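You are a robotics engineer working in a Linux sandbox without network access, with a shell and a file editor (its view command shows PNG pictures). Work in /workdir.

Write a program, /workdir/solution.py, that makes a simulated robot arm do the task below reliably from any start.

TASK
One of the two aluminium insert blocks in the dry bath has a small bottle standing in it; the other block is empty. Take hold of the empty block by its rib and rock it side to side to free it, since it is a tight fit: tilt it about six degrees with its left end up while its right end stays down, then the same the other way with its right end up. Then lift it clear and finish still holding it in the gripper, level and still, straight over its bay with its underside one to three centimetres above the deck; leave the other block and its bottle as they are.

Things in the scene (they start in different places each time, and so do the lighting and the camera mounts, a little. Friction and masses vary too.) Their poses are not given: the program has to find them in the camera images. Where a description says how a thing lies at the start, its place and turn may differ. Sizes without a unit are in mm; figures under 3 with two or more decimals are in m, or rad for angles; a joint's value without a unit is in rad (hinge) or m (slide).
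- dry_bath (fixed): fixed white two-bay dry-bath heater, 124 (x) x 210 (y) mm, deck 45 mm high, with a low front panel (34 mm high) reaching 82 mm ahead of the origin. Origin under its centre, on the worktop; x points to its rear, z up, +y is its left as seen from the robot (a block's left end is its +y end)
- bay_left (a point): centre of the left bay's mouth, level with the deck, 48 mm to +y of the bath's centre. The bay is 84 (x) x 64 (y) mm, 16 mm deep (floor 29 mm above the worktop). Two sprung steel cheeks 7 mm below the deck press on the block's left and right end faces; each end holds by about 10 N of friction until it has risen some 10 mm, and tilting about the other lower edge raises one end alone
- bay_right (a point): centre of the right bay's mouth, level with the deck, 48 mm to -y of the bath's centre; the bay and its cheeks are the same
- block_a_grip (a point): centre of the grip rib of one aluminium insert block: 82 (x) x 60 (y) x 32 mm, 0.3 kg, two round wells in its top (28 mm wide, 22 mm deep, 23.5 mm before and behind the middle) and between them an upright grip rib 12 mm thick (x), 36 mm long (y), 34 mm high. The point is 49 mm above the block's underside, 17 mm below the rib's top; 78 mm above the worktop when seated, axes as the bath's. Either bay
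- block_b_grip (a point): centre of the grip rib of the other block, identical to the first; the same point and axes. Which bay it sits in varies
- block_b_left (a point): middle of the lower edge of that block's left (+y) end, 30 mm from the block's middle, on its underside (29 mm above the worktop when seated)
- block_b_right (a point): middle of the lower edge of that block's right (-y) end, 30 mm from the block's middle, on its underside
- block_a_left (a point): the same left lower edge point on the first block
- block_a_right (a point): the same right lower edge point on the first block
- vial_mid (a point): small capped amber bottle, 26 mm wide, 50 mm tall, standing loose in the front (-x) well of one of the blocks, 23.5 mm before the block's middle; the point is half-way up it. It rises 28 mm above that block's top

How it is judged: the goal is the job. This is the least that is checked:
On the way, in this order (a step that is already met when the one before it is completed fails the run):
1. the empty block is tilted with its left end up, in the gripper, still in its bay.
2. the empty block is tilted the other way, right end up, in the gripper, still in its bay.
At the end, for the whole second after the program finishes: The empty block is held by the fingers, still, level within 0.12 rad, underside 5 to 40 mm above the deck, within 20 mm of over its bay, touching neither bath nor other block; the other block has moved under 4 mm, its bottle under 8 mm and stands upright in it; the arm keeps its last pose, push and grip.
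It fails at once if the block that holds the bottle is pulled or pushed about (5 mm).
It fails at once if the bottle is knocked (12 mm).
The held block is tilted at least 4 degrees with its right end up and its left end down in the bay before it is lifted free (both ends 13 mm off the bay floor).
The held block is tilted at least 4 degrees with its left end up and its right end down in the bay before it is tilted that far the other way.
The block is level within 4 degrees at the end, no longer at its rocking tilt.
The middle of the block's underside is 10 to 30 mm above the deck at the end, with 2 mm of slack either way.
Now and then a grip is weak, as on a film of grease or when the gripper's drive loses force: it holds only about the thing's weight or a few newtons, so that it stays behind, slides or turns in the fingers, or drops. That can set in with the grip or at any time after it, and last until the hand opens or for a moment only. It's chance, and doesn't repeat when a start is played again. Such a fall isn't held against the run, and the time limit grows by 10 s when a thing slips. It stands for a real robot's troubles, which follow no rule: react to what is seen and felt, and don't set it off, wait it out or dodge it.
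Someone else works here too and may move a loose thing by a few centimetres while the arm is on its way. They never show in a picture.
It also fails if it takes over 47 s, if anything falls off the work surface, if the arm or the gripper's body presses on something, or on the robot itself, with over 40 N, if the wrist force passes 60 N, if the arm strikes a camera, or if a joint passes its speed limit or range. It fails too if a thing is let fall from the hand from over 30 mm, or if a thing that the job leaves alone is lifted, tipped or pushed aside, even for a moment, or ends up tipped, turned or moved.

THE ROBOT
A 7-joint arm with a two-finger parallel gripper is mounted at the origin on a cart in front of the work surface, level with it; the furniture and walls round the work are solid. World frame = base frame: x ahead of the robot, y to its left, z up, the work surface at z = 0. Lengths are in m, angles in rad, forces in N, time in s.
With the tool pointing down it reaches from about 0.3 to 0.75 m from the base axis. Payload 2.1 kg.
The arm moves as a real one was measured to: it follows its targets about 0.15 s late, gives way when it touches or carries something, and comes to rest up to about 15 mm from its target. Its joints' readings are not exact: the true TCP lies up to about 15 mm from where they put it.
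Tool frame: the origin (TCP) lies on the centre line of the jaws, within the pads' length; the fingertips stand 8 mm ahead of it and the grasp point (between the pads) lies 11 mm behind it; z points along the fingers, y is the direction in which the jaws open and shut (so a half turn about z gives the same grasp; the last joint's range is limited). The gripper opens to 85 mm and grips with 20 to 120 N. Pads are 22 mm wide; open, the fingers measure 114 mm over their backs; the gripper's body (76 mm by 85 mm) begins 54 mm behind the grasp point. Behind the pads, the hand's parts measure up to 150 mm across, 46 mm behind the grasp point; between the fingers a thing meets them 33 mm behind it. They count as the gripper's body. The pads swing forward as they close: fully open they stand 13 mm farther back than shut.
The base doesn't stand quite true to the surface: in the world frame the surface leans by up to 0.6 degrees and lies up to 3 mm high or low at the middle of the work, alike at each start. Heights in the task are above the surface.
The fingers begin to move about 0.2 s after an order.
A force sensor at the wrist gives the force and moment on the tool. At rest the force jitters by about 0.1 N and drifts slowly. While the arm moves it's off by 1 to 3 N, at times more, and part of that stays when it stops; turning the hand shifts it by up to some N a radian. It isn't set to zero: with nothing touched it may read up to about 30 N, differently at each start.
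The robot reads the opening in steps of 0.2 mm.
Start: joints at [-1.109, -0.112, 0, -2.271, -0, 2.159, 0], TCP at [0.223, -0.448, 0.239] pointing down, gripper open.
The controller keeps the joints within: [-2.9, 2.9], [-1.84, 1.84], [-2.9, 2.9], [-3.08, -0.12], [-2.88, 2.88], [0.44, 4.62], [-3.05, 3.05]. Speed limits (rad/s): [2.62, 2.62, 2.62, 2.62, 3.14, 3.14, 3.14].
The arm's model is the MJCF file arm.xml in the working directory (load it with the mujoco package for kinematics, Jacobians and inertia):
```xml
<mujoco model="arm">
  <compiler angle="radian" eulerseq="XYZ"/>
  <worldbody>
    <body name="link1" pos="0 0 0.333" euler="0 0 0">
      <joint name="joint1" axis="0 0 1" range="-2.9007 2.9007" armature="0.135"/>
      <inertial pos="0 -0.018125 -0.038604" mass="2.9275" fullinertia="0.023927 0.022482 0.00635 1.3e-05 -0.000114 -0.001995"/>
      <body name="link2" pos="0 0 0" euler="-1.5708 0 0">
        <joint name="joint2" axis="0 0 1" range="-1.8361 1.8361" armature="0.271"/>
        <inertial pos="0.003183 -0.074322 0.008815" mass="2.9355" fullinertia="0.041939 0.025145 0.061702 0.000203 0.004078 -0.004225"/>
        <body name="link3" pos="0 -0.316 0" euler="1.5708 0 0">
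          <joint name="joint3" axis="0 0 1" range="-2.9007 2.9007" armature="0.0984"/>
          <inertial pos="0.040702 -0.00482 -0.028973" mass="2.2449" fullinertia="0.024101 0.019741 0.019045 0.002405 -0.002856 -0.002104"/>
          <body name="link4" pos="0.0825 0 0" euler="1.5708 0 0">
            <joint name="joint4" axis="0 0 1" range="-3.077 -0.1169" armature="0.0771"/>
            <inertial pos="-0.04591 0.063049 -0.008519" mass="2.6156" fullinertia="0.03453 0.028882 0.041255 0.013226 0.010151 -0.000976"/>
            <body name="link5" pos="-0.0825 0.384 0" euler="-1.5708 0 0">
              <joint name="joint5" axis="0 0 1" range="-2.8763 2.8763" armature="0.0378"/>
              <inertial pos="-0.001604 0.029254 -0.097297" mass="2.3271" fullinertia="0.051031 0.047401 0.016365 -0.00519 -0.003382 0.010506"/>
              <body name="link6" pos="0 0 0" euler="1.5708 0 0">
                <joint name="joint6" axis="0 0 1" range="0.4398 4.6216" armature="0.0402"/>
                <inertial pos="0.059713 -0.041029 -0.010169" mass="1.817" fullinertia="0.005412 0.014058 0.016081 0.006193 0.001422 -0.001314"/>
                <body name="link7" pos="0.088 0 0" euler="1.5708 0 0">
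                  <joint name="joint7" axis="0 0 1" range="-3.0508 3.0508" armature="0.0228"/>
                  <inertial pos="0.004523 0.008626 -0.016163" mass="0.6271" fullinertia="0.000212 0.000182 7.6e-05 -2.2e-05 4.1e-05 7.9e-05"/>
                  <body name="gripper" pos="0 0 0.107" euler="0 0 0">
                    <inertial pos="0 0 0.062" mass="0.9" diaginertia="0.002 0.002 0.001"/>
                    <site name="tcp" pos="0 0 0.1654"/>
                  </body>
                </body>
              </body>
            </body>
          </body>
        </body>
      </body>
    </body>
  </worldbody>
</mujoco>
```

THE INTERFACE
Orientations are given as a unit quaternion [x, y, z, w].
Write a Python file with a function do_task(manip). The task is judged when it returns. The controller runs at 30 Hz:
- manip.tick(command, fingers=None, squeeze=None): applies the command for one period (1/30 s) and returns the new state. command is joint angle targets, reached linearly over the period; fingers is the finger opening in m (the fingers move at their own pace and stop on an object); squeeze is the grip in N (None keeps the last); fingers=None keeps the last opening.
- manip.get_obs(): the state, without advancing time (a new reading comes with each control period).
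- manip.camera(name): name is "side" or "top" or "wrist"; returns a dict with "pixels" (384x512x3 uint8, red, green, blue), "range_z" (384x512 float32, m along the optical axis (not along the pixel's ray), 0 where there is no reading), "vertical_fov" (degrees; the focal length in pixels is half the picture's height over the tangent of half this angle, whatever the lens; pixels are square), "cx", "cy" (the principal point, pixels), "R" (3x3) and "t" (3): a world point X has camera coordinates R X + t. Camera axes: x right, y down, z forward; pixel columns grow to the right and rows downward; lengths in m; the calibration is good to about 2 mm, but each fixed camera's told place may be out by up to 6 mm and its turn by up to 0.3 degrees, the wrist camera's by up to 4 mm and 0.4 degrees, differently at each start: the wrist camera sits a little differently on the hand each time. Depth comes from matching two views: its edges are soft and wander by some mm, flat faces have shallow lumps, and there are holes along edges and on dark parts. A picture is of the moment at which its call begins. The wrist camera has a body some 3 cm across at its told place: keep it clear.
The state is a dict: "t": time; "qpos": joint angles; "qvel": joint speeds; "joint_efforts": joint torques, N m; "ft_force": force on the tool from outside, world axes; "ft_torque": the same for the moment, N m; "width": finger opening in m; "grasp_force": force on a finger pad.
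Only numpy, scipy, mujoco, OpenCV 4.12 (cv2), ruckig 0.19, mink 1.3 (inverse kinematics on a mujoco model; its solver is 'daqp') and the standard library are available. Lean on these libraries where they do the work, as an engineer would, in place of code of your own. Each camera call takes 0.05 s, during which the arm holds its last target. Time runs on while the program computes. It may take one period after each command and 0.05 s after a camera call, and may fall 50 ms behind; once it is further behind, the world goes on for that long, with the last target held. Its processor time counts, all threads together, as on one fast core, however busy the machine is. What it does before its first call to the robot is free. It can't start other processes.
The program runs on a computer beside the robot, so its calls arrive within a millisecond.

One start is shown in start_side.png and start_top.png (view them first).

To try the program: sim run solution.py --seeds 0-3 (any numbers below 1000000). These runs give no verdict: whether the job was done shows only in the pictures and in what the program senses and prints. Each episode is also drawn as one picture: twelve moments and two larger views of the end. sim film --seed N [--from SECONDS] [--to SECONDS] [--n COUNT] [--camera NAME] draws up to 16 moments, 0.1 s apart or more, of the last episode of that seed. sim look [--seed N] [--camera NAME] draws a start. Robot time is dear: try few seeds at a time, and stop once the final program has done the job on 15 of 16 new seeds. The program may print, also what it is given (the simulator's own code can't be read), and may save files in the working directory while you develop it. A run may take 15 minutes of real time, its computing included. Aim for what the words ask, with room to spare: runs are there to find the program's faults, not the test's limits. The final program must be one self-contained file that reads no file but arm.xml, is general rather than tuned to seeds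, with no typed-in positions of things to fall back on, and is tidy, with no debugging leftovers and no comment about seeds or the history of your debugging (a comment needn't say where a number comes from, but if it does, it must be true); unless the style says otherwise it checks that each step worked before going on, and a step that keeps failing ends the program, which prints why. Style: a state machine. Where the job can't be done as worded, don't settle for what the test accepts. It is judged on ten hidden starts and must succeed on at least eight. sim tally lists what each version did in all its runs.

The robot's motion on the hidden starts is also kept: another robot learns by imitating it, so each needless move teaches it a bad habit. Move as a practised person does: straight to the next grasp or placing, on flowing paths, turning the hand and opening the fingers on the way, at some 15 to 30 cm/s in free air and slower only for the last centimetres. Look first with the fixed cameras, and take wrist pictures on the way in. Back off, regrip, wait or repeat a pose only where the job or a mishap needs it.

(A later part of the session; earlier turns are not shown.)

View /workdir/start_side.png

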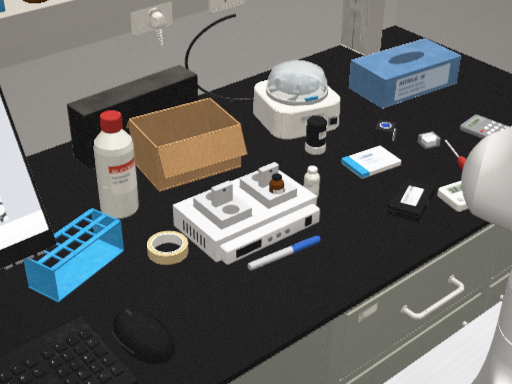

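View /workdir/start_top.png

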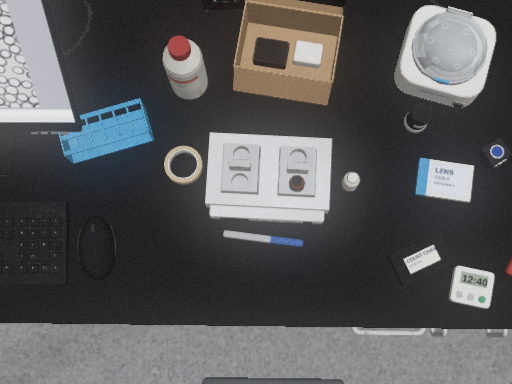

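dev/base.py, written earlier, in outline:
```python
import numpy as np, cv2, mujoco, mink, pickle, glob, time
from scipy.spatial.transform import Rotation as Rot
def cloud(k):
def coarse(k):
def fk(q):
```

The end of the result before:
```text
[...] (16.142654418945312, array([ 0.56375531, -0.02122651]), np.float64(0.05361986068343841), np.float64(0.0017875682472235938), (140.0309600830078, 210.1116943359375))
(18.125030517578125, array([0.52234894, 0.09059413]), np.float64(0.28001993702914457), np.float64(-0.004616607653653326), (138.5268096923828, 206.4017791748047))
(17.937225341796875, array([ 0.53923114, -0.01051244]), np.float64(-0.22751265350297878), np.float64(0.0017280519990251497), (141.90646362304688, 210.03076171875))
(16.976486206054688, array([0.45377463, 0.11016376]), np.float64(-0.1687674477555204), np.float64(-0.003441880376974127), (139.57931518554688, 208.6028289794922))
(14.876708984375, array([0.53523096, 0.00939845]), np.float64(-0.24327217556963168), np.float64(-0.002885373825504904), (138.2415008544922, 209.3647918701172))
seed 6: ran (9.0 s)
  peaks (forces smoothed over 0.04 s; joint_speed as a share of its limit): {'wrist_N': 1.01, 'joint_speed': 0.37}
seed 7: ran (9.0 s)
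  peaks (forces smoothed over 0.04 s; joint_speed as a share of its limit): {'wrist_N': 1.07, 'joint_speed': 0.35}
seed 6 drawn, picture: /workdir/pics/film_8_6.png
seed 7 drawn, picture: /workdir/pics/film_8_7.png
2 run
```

```bash
cd /workdir; cat > dev/v2.py <<'E'
from base import *
np.set_printoptions(precision=3,suppress=True,linewidth=170)
rows=[]
for n in (0,1):
    d=pickle.load(open(f'/workdir/dev/hov{n}.pkl','rb'))
    a=[];b=[]
    for o,k in d['pics'][1:]:
        P,ok=cloud(k)
        hm=cv2.applyColorMap(np.clip((P[...,2]-.02)/.09*255,0,255).astype('u1'),cv2.COLORMAP_TURBO);hm[~ok]=0
        a.append(k['pixels'][...,::-1]);b.append(hm)
    rows+=[np.hstack(a),np.hstack(b)]
    for o,k in d['pics']:
        p,R,_=fk(o['qpos']);print(R.T@(-k['R'].T@k['t']-p)*1000,Rot.from_matrix(R.T@k['R'].T).as_rotvec(),k['range_z'][k['range_z']>0].min())
    for q,s in d['log'][::6]:
        p,R,_=fk(q);p2,R2,_=fk(s['qpos'])
        print(round(s['t'],2),(p2-p)*1000,np.degrees(Rot.from_matrix(R2@R.T).as_rotvec()),(s['qpos']-q)*1000,s['ft_force'],s['width'])
cv2.imwrite('/workdir/dev/w.png',np.vstack(rows))
E
python dev/v2.py
```

View /workdir/dev/w.png

View /workdir/pics/film_8_6.png

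```text
[ -70.768    7.064 -135.228] [-0.224  0.224 -1.559] 0.07295147
[ -70.774    7.059 -135.232] [-0.224  0.224 -1.559] 0.07302734
[ -70.753    7.058 -135.231] [-0.224  0.224 -1.559] 0.0730876
[ -70.763    7.058 -135.231] [-0.224  0.224 -1.559] 0.07253584
[ -70.762    7.066 -135.228] [-0.224  0.224 -1.559] 0.07292761
0.08 [-0.009 -0.005 -0.   ] [-0.     0.001  0.001] [-0.005  0.006 -0.008  0.007 -0.022 -0.008 -0.025] [  3.729 -12.676   1.605] 0.085374
0.28 [-2.157 -3.506 -0.275] [0.044 0.022 0.127] [-3.024  7.246 -3.905  7.627 -0.564 -1.233 -8.805] [  3.724 -12.543   1.271] 0.082008
0.48 [ -9.818 -17.511  -1.11 ] [0.206 0.131 1.052] [-15.311  36.329 -18.147  38.48   -4.024  -6.424 -49.35 ] [  2.58  -12.913   1.862] 0.054162
0.68 [-15.251 -34.461  -4.675] [0.742 0.622 2.352] [-26.881  81.713 -34.641  79.462 -15.684 -14.591 -92.615] [  1.785 -13.532   0.254] 0.039933
0.88 [-19.134 -46.858  -4.311] [1.083 0.948 3.287] [ -37.762  102.924  -53.555   98.208  -32.285  -21.549 -126.508] [  3.694 -13.502   0.813] 0.039933
1.08 [-23.067 -53.149  -2.312] [1.227 1.121 4.033] [ -48.727   92.678  -73.278   84.401  -48.905  -24.7   -156.352] [  3.1   -12.509   0.511] 0.039933
1.28 [-26.544 -53.63   -0.824] [1.106 1.318 4.555] [ -51.073   55.213  -87.982   44.645  -55.759  -27.013 -176.887] [  4.592 -13.074   2.047] 0.039933
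1.48 [-29.987 -49.754   0.737] [0.665 1.434 4.712] [ -37.559   -0.512  -94.128   -6.033  -40.456  -31.667 -186.095] [  4.605 -12.15    2.254] 0.039933
1.68 [-34.831 -44.124   0.769] [-0.599  0.944  4.429] [ -14.471  -69.138  -88.581  -67.693   -3.111  -17.99  -185.523] [  3.546 -13.765   1.199] 0.039933
1.88 [-32.81  -34.315   4.034] [-1.154  0.066  3.674] [  -1.474 -115.836  -68.584  -93.969   49.364   -9.038 -174.9  ] [  4.276 -12.414   0.216] 0.039933
2.08 [-26.133 -22.564   3.453] [-0.706 -0.166  2.733] [  -5.301 -113.564  -40.451  -86.809   77.579   -0.239 -147.106] [  4.479 -13.033   1.406] 0.039933
2.28 [-16.6   -11.696   1.316] [-0.349 -0.012  1.885] [ -8.511 -74.359 -16.155 -57.639  58.393   3.855 -94.641] [  3.767 -12.439   1.498] 0.039933
2.48 [-7.635 -3.07  -1.209] [0.119 0.095 1.22 ] [ -4.613 -29.298  -3.837 -27.254  29.338   5.419 -47.586] [  5.026 -12.5     1.484] 0.039933
2.73 [-3.839 -0.941 -2.51 ] [0.405 0.171 0.91 ] [ -3.242  -9.424  -1.692 -14.295  17.707   5.466 -31.461] [  4.516 -13.36    1.34 ] 0.039933
2.93 [-3.733 -0.905 -2.398] [0.403 0.156 0.891] [ -3.221  -9.422  -1.64  -14.039  17.615   5.462 -30.992] [  4.147 -13.193   1.59 ] 0.039933
3.13 [-3.741 -0.919 -2.413] [0.402 0.158 0.887] [ -3.238  -9.405  -1.643 -14.058  17.59    5.459 -30.938] [  4.173 -13.168   1.545] 0.039933
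3.38 [-3.742 -0.924 -0.634] [0.401 0.159 0.887] [ -3.401 -12.719  -1.913 -11.86   20.559   0.99  -33.104] [  4.159 -13.301   1.598] 0.039933
3.58 [-4.002 -1.49  13.593] [0.232 0.292 0.882] [ -5.417 -39.501  -2.62    6.219  42.313 -37.691 -49.216] [  3.848 -12.759   1.806] 0.039933
3.78 [-6.399 -2.378 20.322] [0.007 1.034 0.86 ] [ -8.468 -54.125   1.219  15.79   56.586 -69.474 -59.254] [  3.666 -13.469   1.952] 0.039933
3.98 [-6.9   -1.654  6.439] [0.291 1.323 0.86 ] [ -9.835 -22.657   5.002   3.691  34.844 -40.594 -43.472] [  4.731 -13.621   0.565] 0.039933
4.18 [-5.213 -0.28  -2.498] [0.713 1.372 0.856] [ -9.395   5.543   5.119   2.522  16.035 -20.89  -30.221] [  3.973 -13.915   1.019] 0.039933
4.38 [-4.854  0.212 -2.485] [0.709 1.289 0.891] [ -8.477   5.867   5.134   2.507  15.316 -19.236 -29.408] [  4.011 -13.532   1.215] 0.039933
4.63 [-4.844  0.335 -2.455] [0.705 1.284 0.901] [ -8.244   5.824   5.159   2.536  15.258 -19.221 -29.296] [  3.906 -13.477   1.424] 0.039933
4.83 [-4.807  0.151  2.849] [0.658 1.275 0.903] [-10.889  -6.6     7.816   6.697  27.514 -31.435 -38.082] [  3.911 -13.415   1.573] 0.039933
5.03 [-5.045 -0.896 14.64 ] [0.207 1.208 0.904] [-19.034 -36.557  17.84   13.058  49.983 -57.532 -53.223] [  4.138 -13.331   2.317] 0.039933
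5.23 [-6.756 -0.911 11.443] [0.058 1.259 0.912] [-22.817 -34.3    23.508   4.178  44.871 -49.183 -48.394] [  4.028 -13.355   1.289] 0.039933
5.43 [-5.969 -0.383  0.567] [0.458 1.372 0.874] [-17.714  -2.908  15.765   1.859  20.702 -27.282 -32.739] [  4.287 -13.212   0.694] 0.039933
5.63 [-5.397  0.262 -1.656] [0.61  1.325 0.884] [-16.653   4.347  14.597   1.858  15.967 -21.35  -29.575] [  3.863 -13.272   0.946] 0.039933
5.83 [-5.347  0.761 -1.619] [0.607 1.303 0.91 ] [-15.715   4.342  14.613   1.87   15.807 -20.991 -28.958] [  4.021 -13.234   1.358] 0.039933
6.08 [-5.347  0.754 -1.62 ] [0.498 1.286 0.909] [-14.551   4.227  14.088   1.898  13.186 -21.211 -26.353] [  4.15  -13.359   1.316] 0.039933
6.28 [-5.207  0.489 -1.621] [-0.58   1.101  0.889] [ -3.028   2.977   8.427   2.135 -12.6   -22.718  -0.84 ] [  3.858 -13.294   1.506] 0.021726000000000002
6.48 [-4.671 -1.289 -1.72 ] [-2.442  0.766  0.507] [ 17.531  -0.262  -4.78    1.83  -55.898 -22.83   45.833] [  3.905 -13.126   1.903] 0.011934
6.68 [-4.653 -2.706 -1.495] [-2.814  0.766 -0.288] [ 25.239  -4.153 -13.425   0.782 -60.632 -21.565  63.199] [  4.484 -13.099   1.494] 0.011934
6.88 [-4.663 -4.832 -1.239] [-2.041  0.888 -0.42 ] [ 19.677  -5.861 -16.694   0.195 -39.033 -20.893  41.248] [  4.325 -13.938   1.265] 0.011934
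7.08 [-4.785 -4.297 -1.161] [-1.564  0.956 -0.417] [ 17.738  -5.752 -16.585   0.207 -27.001 -20.884  30.55 ] [  3.997 -13.678   1.375] 0.011934
7.28 [-4.818 -3.973 -1.132] [-1.524  0.961 -0.423] [ 17.734  -5.743 -16.199   0.191 -26.047 -20.868  30.342] [  4.103 -13.513   1.438] 0.011934
7.48 [-4.807 -3.965 -1.122] [-1.522  0.96  -0.425] [ 17.727  -5.743 -16.19    0.213 -25.993 -20.867  30.342] [  4.158 -13.52    1.348] 0.011934
[ -70.764    7.066 -135.225] [-0.224  0.224 -1.559] 0.0732147
[ -70.754    7.061 -135.227] [-0.224  0.224 -1.559] 0.07255654
[ -70.77     7.062 -135.231] [-0.224  0.224 -1.559] 0.07266533
[ -70.765    7.062 -135.23 ] [-0.224  0.224 -1.559] 0.07316294
[ -70.767    7.066 -135.225] [-0.224  0.224 -1.559] 0.0732985
0.08 [-0.015 -0.01  -0.002] [ 0.001 -0.    -0.   ] [ 0.001  0.017 -0.042  0.017  0.012 -0.01  -0.045] [-7.06 18.08  2.17] 0.085374
0.28 [-1.847 -3.374 -0.283] [0.046 0.021 0.214] [-2.647  7.339 -3.618  7.716 -0.509 -1.256 -9.687] [-7.311 18.154  1.873] 0.082008
0.48 [ -8.577 -17.038  -1.173] [0.212 0.127 1.451] [-13.701  37.022 -17.094  39.089  -3.739  -6.39  -53.822] [-7.979 17.087  1.828] 0.054162
0.68 [-12.93  -33.636  -4.8  ] [0.759 0.602 3.076] [ -23.654   84.047  -32.69    81.582  -14.895  -14.406 -100.569] [-7.233 17.447  1.824] 0.039933
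0.88 [-15.904 -45.923  -4.498] [1.095 0.948 4.395] [ -32.56   109.151  -51.08   103.694  -32.451  -20.763 -138.028] [-6.689 16.733  2.941] 0.039933
1.08 [-18.794 -52.402  -2.7  ] [1.257 1.1   5.457] [ -42.745  106.69   -70.903   95.595  -51.599  -21.772 -170.494] [-7.076 17.132  1.251] 0.039933
1.28 [-20.88  -53.34   -1.533] [1.148 1.227 6.172] [ -47.518   79.824  -86.359   62.394  -65.011  -19.382 -191.713] [-5.33  16.148  2.467] 0.039933
1.48 [-22.773 -49.656  -0.261] [0.727 1.253 6.384] [ -38.505   33.144  -93.507   16.835  -60.414  -19.933 -198.768] [-6.897 17.127  2.133] 0.039933
1.68 [-26.462 -42.325  -0.851] [0.144 1.31  6.012] [ -16.014  -18.839  -91.179  -30.935  -36.24   -21.456 -190.709] [-6.648 17.067  0.693] 0.039933
1.88 [-27.619 -34.909   1.459] [-1.111  0.768  5.141] [   3.815  -69.174  -76.403  -63.682   -4.97   -17.591 -168.593] [-7.233 17.932  2.036] 0.039933
2.08 [-22.475 -23.467   2.421] [-1.295  0.268  3.877] [  11.085  -80.811  -52.374  -63.196   22.821  -13.657 -132.966] [-6.555 18.201  1.874] 0.039933
2.28 [-15.237  -9.626   0.689] [-0.284  0.2    2.475] [ 13.913 -57.523 -31.867 -44.392  36.884  -9.541 -89.919] [-5.207 17.502  2.399] 0.039933
2.48 [-9.036 -0.73  -0.839] [0.213 0.477 1.468] [ 14.819 -25.287 -17.519 -21.353  23.375  -9.551 -45.227] [-5.447 16.842  2.41 ] 0.039933
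2.73 [-6.366  1.376 -1.853] [0.526 0.644 1.008] [ 14.342  -9.038 -14.634 -11.436  16.302  -9.565 -29.002] [-5.464 16.887  1.843] 0.039933
2.93 [-6.315  1.34  -1.827] [0.53  0.64  0.971] [ 14.231  -8.948 -14.638 -11.312  16.299  -9.565 -28.449] [-5.54  16.862  2.118] 0.039933
3.13 [-6.319  1.335 -1.833] [0.53  0.641 0.966] [ 14.224  -8.949 -14.638 -11.329  16.302  -9.556 -28.373] [-5.53  16.733  2.123] 0.039933
3.38 [-6.32   1.343 -0.06 ] [0.528 0.641 0.967] [ 15.    -12.322 -16.273  -8.953  18.378 -14.653 -30.085] [-5.424 16.725  1.987] 0.039933
3.58 [-6.432  1.396 14.057] [0.437 0.769 0.978] [ 21.172 -39.67  -28.204  10.816  34.771 -57.951 -43.225] [-5.805 16.423  2.731] 0.039933
3.78 [-6.764  1.175 20.118] [0.258 0.955 0.967] [ 24.061 -57.666 -30.749  17.521  50.502 -79.299 -54.323] [-6.184 17.182  2.522] 0.039933
3.98 [-7.442  0.972  6.773] [0.414 1.172 0.939] [ 19.416 -28.369 -21.749   2.498  34.722 -44.713 -42.319] [-6.075 17.029  0.889] 0.039933
4.18 [-5.54   1.729 -1.832] [0.871 1.222 0.904] [ 16.008   3.065 -18.272   0.588  16.303 -21.032 -29.227] [-5.439 16.719  1.565] 0.039933
4.38 [-5.159  2.166 -1.998] [0.876 1.152 0.934] [ 15.864   4.036 -17.213   0.596  15.605 -19.048 -28.372] [-5.592 16.77   1.924] 0.039933
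4.63 [-5.149  2.342 -1.975] [0.869 1.147 0.945] [ 15.891   3.965 -16.828   0.625  15.55  -19.009 -28.11 ] [-5.727 16.587  1.794] 0.039933
4.83 [-5.125  2.168  3.334] [0.818 1.143 0.949] [ 18.542 -10.75  -20.38    5.579  28.766 -34.144 -38.103] [-5.575 16.609  1.683] 0.039933
5.03 [-5.29   0.952 14.831] [0.299 1.085 0.945] [ 22.021 -47.36  -23.117  13.529  56.568 -65.13  -57.888] [-5.403 16.972  2.953] 0.039933
5.23 [-7.149 -0.201 11.549] [-0.065  1.14   0.927] [ 19.812 -48.51  -17.919   3.791  55.686 -55.201 -56.206] [-6.077 16.615  1.055] 0.039933
5.43 [-6.236  0.383  0.999] [0.334 1.25  0.878] [ 16.873 -10.756 -17.097   0.553  24.625 -28.507 -34.317] [-5.127 16.817  1.395] 0.039933
5.63 [-5.53   0.925 -1.749] [0.57  1.224 0.875] [ 15.83    0.523 -17.004   0.556  17.616 -20.537 -29.872] [-5.306 16.678  2.173] 0.039933
5.83 [-5.406  1.191 -1.698] [0.566 1.193 0.894] [ 15.826   0.515 -16.43    0.566  17.478 -20.022 -29.53 ] [-5.714 16.606  2.068] 0.039933
6.08 [-5.41   1.21  -1.704] [0.457 1.2   0.897] [ 16.249   0.789 -16.173   0.852  14.194 -20.458 -26.358] [-5.669 16.6    2.004] 0.039933
6.28 [-5.222  0.941 -1.656] [-0.631  1.234  0.874] [ 19.546   3.185 -13.689   3.636 -18.379 -23.946   5.091] [-5.616 16.897  2.359] 0.021726000000000002
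6.48 [-4.468 -1.15  -1.471] [-2.327  1.287  0.202] [ 19.875   6.501  -8.734   7.888 -69.729 -27.288  62.275] [-5.851 16.931  1.612] 0.011934
6.68 [-3.828 -0.769 -1.155] [-2.227  1.419 -0.31 ] [ 14.582   8.287  -3.974  10.701 -71.522 -28.09   73.157] [-5.442 16.831  1.789] 0.011934
6.88 [-3.339 -0.582 -0.817] [-1.186  1.426 -0.323] [  6.461   8.684  -2.108  11.537 -45.192 -28.263  47.448] [-5.544 16.6    2.033] 0.011934
7.08 [-3.198  0.169 -0.671] [-0.634  1.399 -0.298] [  4.574   8.681  -2.063  11.563 -30.452 -28.264  33.915] [-5.915 16.843  2.144] 0.011934
7.28 [-3.186  0.304 -0.656] [-0.591  1.397 -0.311] [  4.598   8.676  -2.068  11.567 -29.298 -28.248  33.284] [-5.752 16.721  2.294] 0.011934
7.48 [-3.193  0.304 -0.661] [-0.588  1.399 -0.315] [  4.578   8.683  -2.069  11.559 -29.22  -28.257  33.281] [-5.794 16.631  2.203] 0.011934
```

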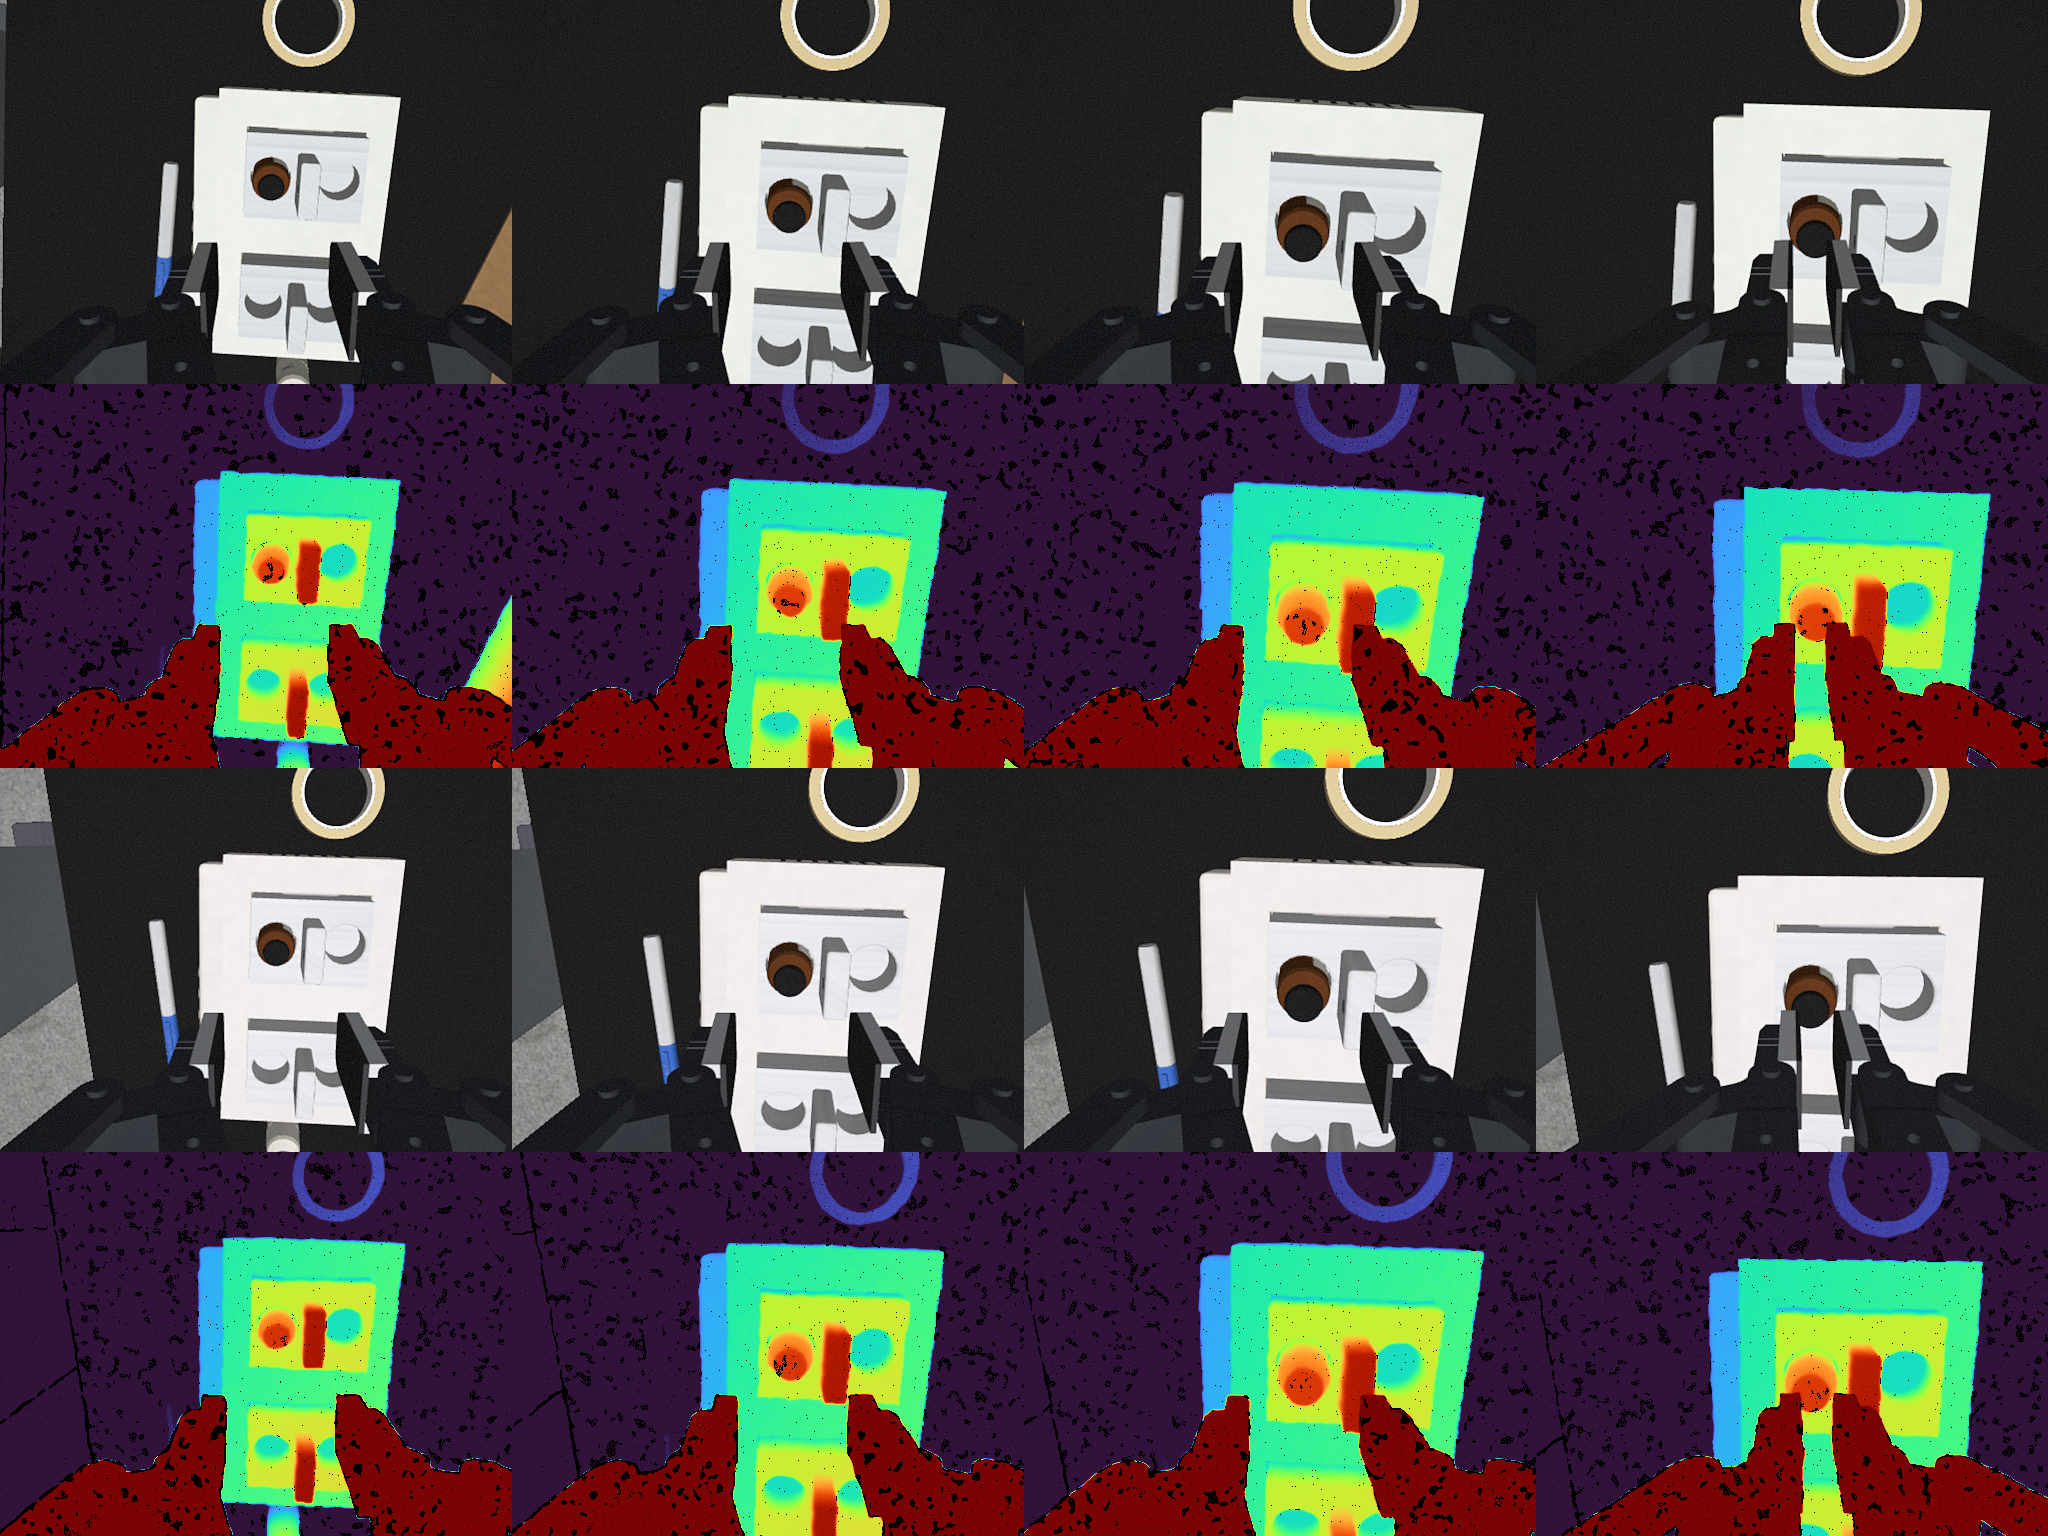

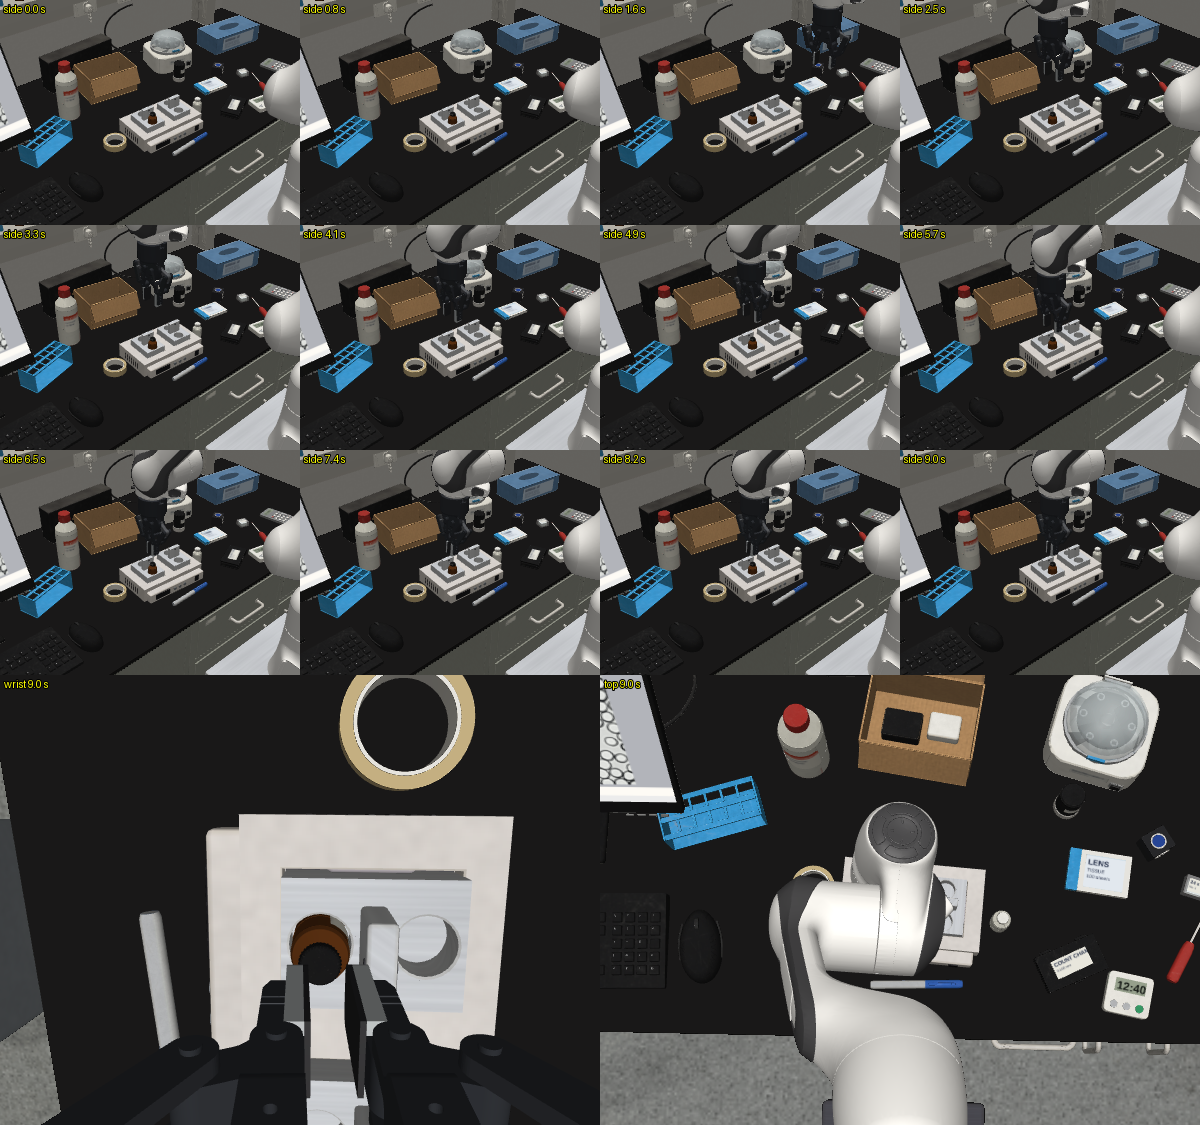

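```bash
cd /workdir; cat > dev/id.py <<'E'
from base import *
np.set_printoptions(precision=3,suppress=True,linewidth=170)
for n in (0,1):
    d=pickle.load(open(f'/workdir/dev/hov{n}.pkl','rb'))
    L=d['log']
    Q=np.array([s['qpos'] for q,s in L]);V=np.array([s['qvel'] for q,s in L]);T=np.array([s['joint_efforts'] for q,s in L]);C=np.array([q for q,s in L]);t=np.array([s['t'] for q,s in L])
    A=np.gradient(V,t,axis=0);G=[];ID=[]
    for q,v,a in zip(Q,V,A):
        D.qpos[:]=q;D.qvel[:]=0;mujoco.mj_forward(M,D);G.append(D.qfrc_bias.copy())
        D.qvel[:]=v;D.qacc[:]=a;mujoco.mj_inverse(M,D);ID.append(D.qfrc_inverse.copy())
    G=np.array(G);ID=np.array(ID)
    print('resid');print((T-ID)[::10])
    for lag in (0,.5,1,1.5):
      Cl=np.array([np.interp(np.arange(len(t))-lag,np.arange(len(t)),C[:,j]) for j in range(7)]).T
      X=[];Y=[]
      for i in range(len(t)):
        J=fk(Q[i])[2];e=Cl[i]-Q[i];v=V[i]
        X.append(np.c_[np.diag(e),J[:3].T@J[:3]@e,J[3:].T@J[3:]@e,-np.diag(v),-J[:3].T@J[:3]@v,-J[3:].T@J[3:]@v,np.eye(7)]);Y.append(T[i]-G[i])
      X=np.vstack(X);Y=np.hstack(Y);w=np.linalg.lstsq(X,Y)[0];print(lag,w,(X@w-Y).reshape(-1,7).std(0))
E
python dev/id.py
```

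```text
resid
[[-0.015 -0.884 -0.171  0.08   0.015  0.103  0.029]
 [ 0.716 -1.569  0.784 -0.337  0.284 -0.165  0.329]
 [ 0.51  -2.711  0.555 -0.441  0.819 -0.037  0.507]
 [ 0.388 -2.504  0.519 -0.435  0.94   0.12   0.485]
 [ 0.384 -2.22   0.254 -0.351  0.982  0.709  0.543]
 [ 0.55  -0.299  0.439  1.399  0.841  0.82   0.517]
 [ 0.626 -0.268  0.488  1.586 -0.532  1.034  0.494]
 [ 0.832 -0.183  0.933  1.578 -0.584  0.453  0.552]
 [ 1.06  -0.532  0.893  1.676 -0.524  0.336  0.517]
 [ 0.877 -0.62   0.844  1.666 -0.442  0.275  0.513]
 [ 0.96  -0.249  1.     0.653 -0.533  0.409  0.561]
 [ 0.969 -0.26   0.668 -0.155 -0.5    1.029  0.461]
 [ 1.047 -0.108  0.414  0.663 -0.562  0.947  0.476]
 [ 0.847 -1.356  0.509  0.981 -0.531  0.89   0.496]
 [ 0.994 -0.213  0.172 -0.198 -0.454  0.929  0.542]
 [ 0.987 -0.105 -0.295 -0.383 -0.47   1.033  0.482]
 [ 1.025 -0.498 -0.235  0.695 -0.558  1.068  0.522]
 [ 0.982 -1.075 -0.295  0.93  -0.489  1.022  0.516]
 [ 0.252 -0.815 -0.419  0.827  0.057  0.958  0.356]
 [-0.701 -0.504  0.247  0.824  1.027  1.    -0.527]
 [-0.755 -0.043  1.166  0.683  0.978  0.958 -0.543]
 [-0.397 -0.114  1.26   0.745  1.09   0.961 -0.49 ]
 [-0.508 -0.11   1.304  0.748  1.019  0.966 -0.435]]
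0 [ 58.145  48.168  33.743   7.555  25.665  24.116  18.918 191.811  -5.513   8.551   7.848   5.991   0.981   3.417   3.701   3.268  19.482  -3.893   0.224  -0.768   0.376
   0.237  -0.008   0.2     0.02 ] [0.238 0.382 0.338 0.489 0.249 0.213 0.126]
0.5 [ 61.049  53.741  33.968  10.148  27.839  27.514  19.771 228.186  -7.059   8.154   8.538   5.605   1.857   3.483   4.184   3.007  20.615  -3.881   0.184  -0.732   0.348
   0.178   0.014   0.146   0.021] [0.234 0.356 0.33  0.46  0.223 0.21  0.12 ]
1 [ 64.173  60.631  33.664  13.335  29.874  31.418  20.521 271.787  -8.815   7.611   9.385   5.135   2.873   3.443   4.689   2.709  21.364  -3.902   0.14   -0.686   0.316
   0.107   0.037   0.081   0.026] [0.234 0.327 0.328 0.422 0.198 0.22  0.123]
1.5 [ 66.57   68.331  33.379  16.5    31.39   35.055  21.118 309.372 -10.453   6.827  10.144   4.641   3.731   3.216   4.958   2.381  20.145  -3.924   0.1    -0.644   0.289
   0.048   0.056   0.025   0.031] [0.242 0.306 0.329 0.387 0.182 0.237 0.131]
resid
[[-0.064 -0.889 -0.028  0.24  -0.054  0.011 -0.087]
 [ 0.776 -1.619  0.712 -0.434  0.269 -0.103  0.416]
 [ 0.579 -2.818  0.61  -0.43   0.833 -0.064  0.611]
 [ 0.472 -2.497  0.404 -0.422  0.817  0.049  0.581]
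 [ 0.558 -2.224  0.397 -0.385  0.934  0.317  0.539]
 [ 0.538 -0.349  0.528  1.556  0.959  0.977  0.496]
 [ 0.471 -0.258  0.542  1.608 -0.071  0.978  0.457]
 [-0.401 -0.162  0.727  1.666 -0.52   0.963  0.515]
 [-0.694 -0.476  0.731  1.741 -0.555  0.734  0.461]
 [-0.594 -0.476  0.579  1.655 -0.455  0.878  0.558]
 [-0.806 -0.264  0.765  0.583 -0.61   1.047  0.428]
 [-0.738 -0.215  0.884 -0.189 -0.461  1.057  0.617]
 [-0.782 -0.132  0.855  0.723 -0.522  0.979  0.512]
 [-0.676 -1.083  0.783  0.988 -0.486  1.04   0.452]
 [-0.78  -0.284  0.89  -0.119 -0.465  1.022  0.569]
 [-0.776 -0.061  0.833 -0.301 -0.529  0.981  0.584]
 [-0.66   0.04   0.861  0.757 -0.719  1.059  0.5  ]
 [-0.6   -0.935  0.979  1.041 -0.558  0.909  0.387]
 [-0.788 -0.796  0.668  0.801  0.241  1.054  0.267]
 [-0.721 -0.746  0.032  0.09   0.911  0.955 -0.463]
 [-0.626 -0.596 -0.25  -0.195  1.038  1.063 -0.454]
 [-0.552 -0.54  -0.113 -0.357  0.948  1.011 -0.446]
 [-0.544 -0.661 -0.112 -0.281  1.134  0.967 -0.515]]
0 [ 29.903  42.494  66.446  10.707  26.206  17.914  16.981 242.138  -4.105   3.772   6.191   9.775   1.403   3.873   2.844   2.817  27.178  -1.986  -0.114  -0.63   -0.116
   0.052   0.017   0.259   0.062] [0.205 0.301 0.187 0.508 0.23  0.183 0.111]
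0.5 [ 29.774  46.934  71.503  12.762  27.951  20.593  17.801 284.365  -4.662   3.235   6.772   9.213   2.153   3.873   3.226   2.672  28.463  -2.078  -0.099  -0.582  -0.157
  -0.035   0.03    0.186   0.057] [0.208 0.29  0.182 0.476 0.2   0.185 0.094]
1 [ 30.45   52.593  74.614  15.124  29.484  23.797  18.625 331.526  -5.545   2.73    7.517   8.308   3.02    3.776   3.627   2.512  28.891  -2.262  -0.075  -0.531  -0.171
  -0.13    0.044   0.106   0.056] [0.216 0.283 0.197 0.439 0.171 0.203 0.083]
1.5 [ 31.784  59.077  74.888  17.389  30.531  26.698  19.288 368.032  -6.475   2.226   8.208   7.079   3.704   3.504   3.815   2.303  26.763  -2.437  -0.05   -0.488  -0.158
  -0.199   0.055   0.042   0.055] [0.227 0.289 0.227 0.41  0.153 0.226 0.082]
```

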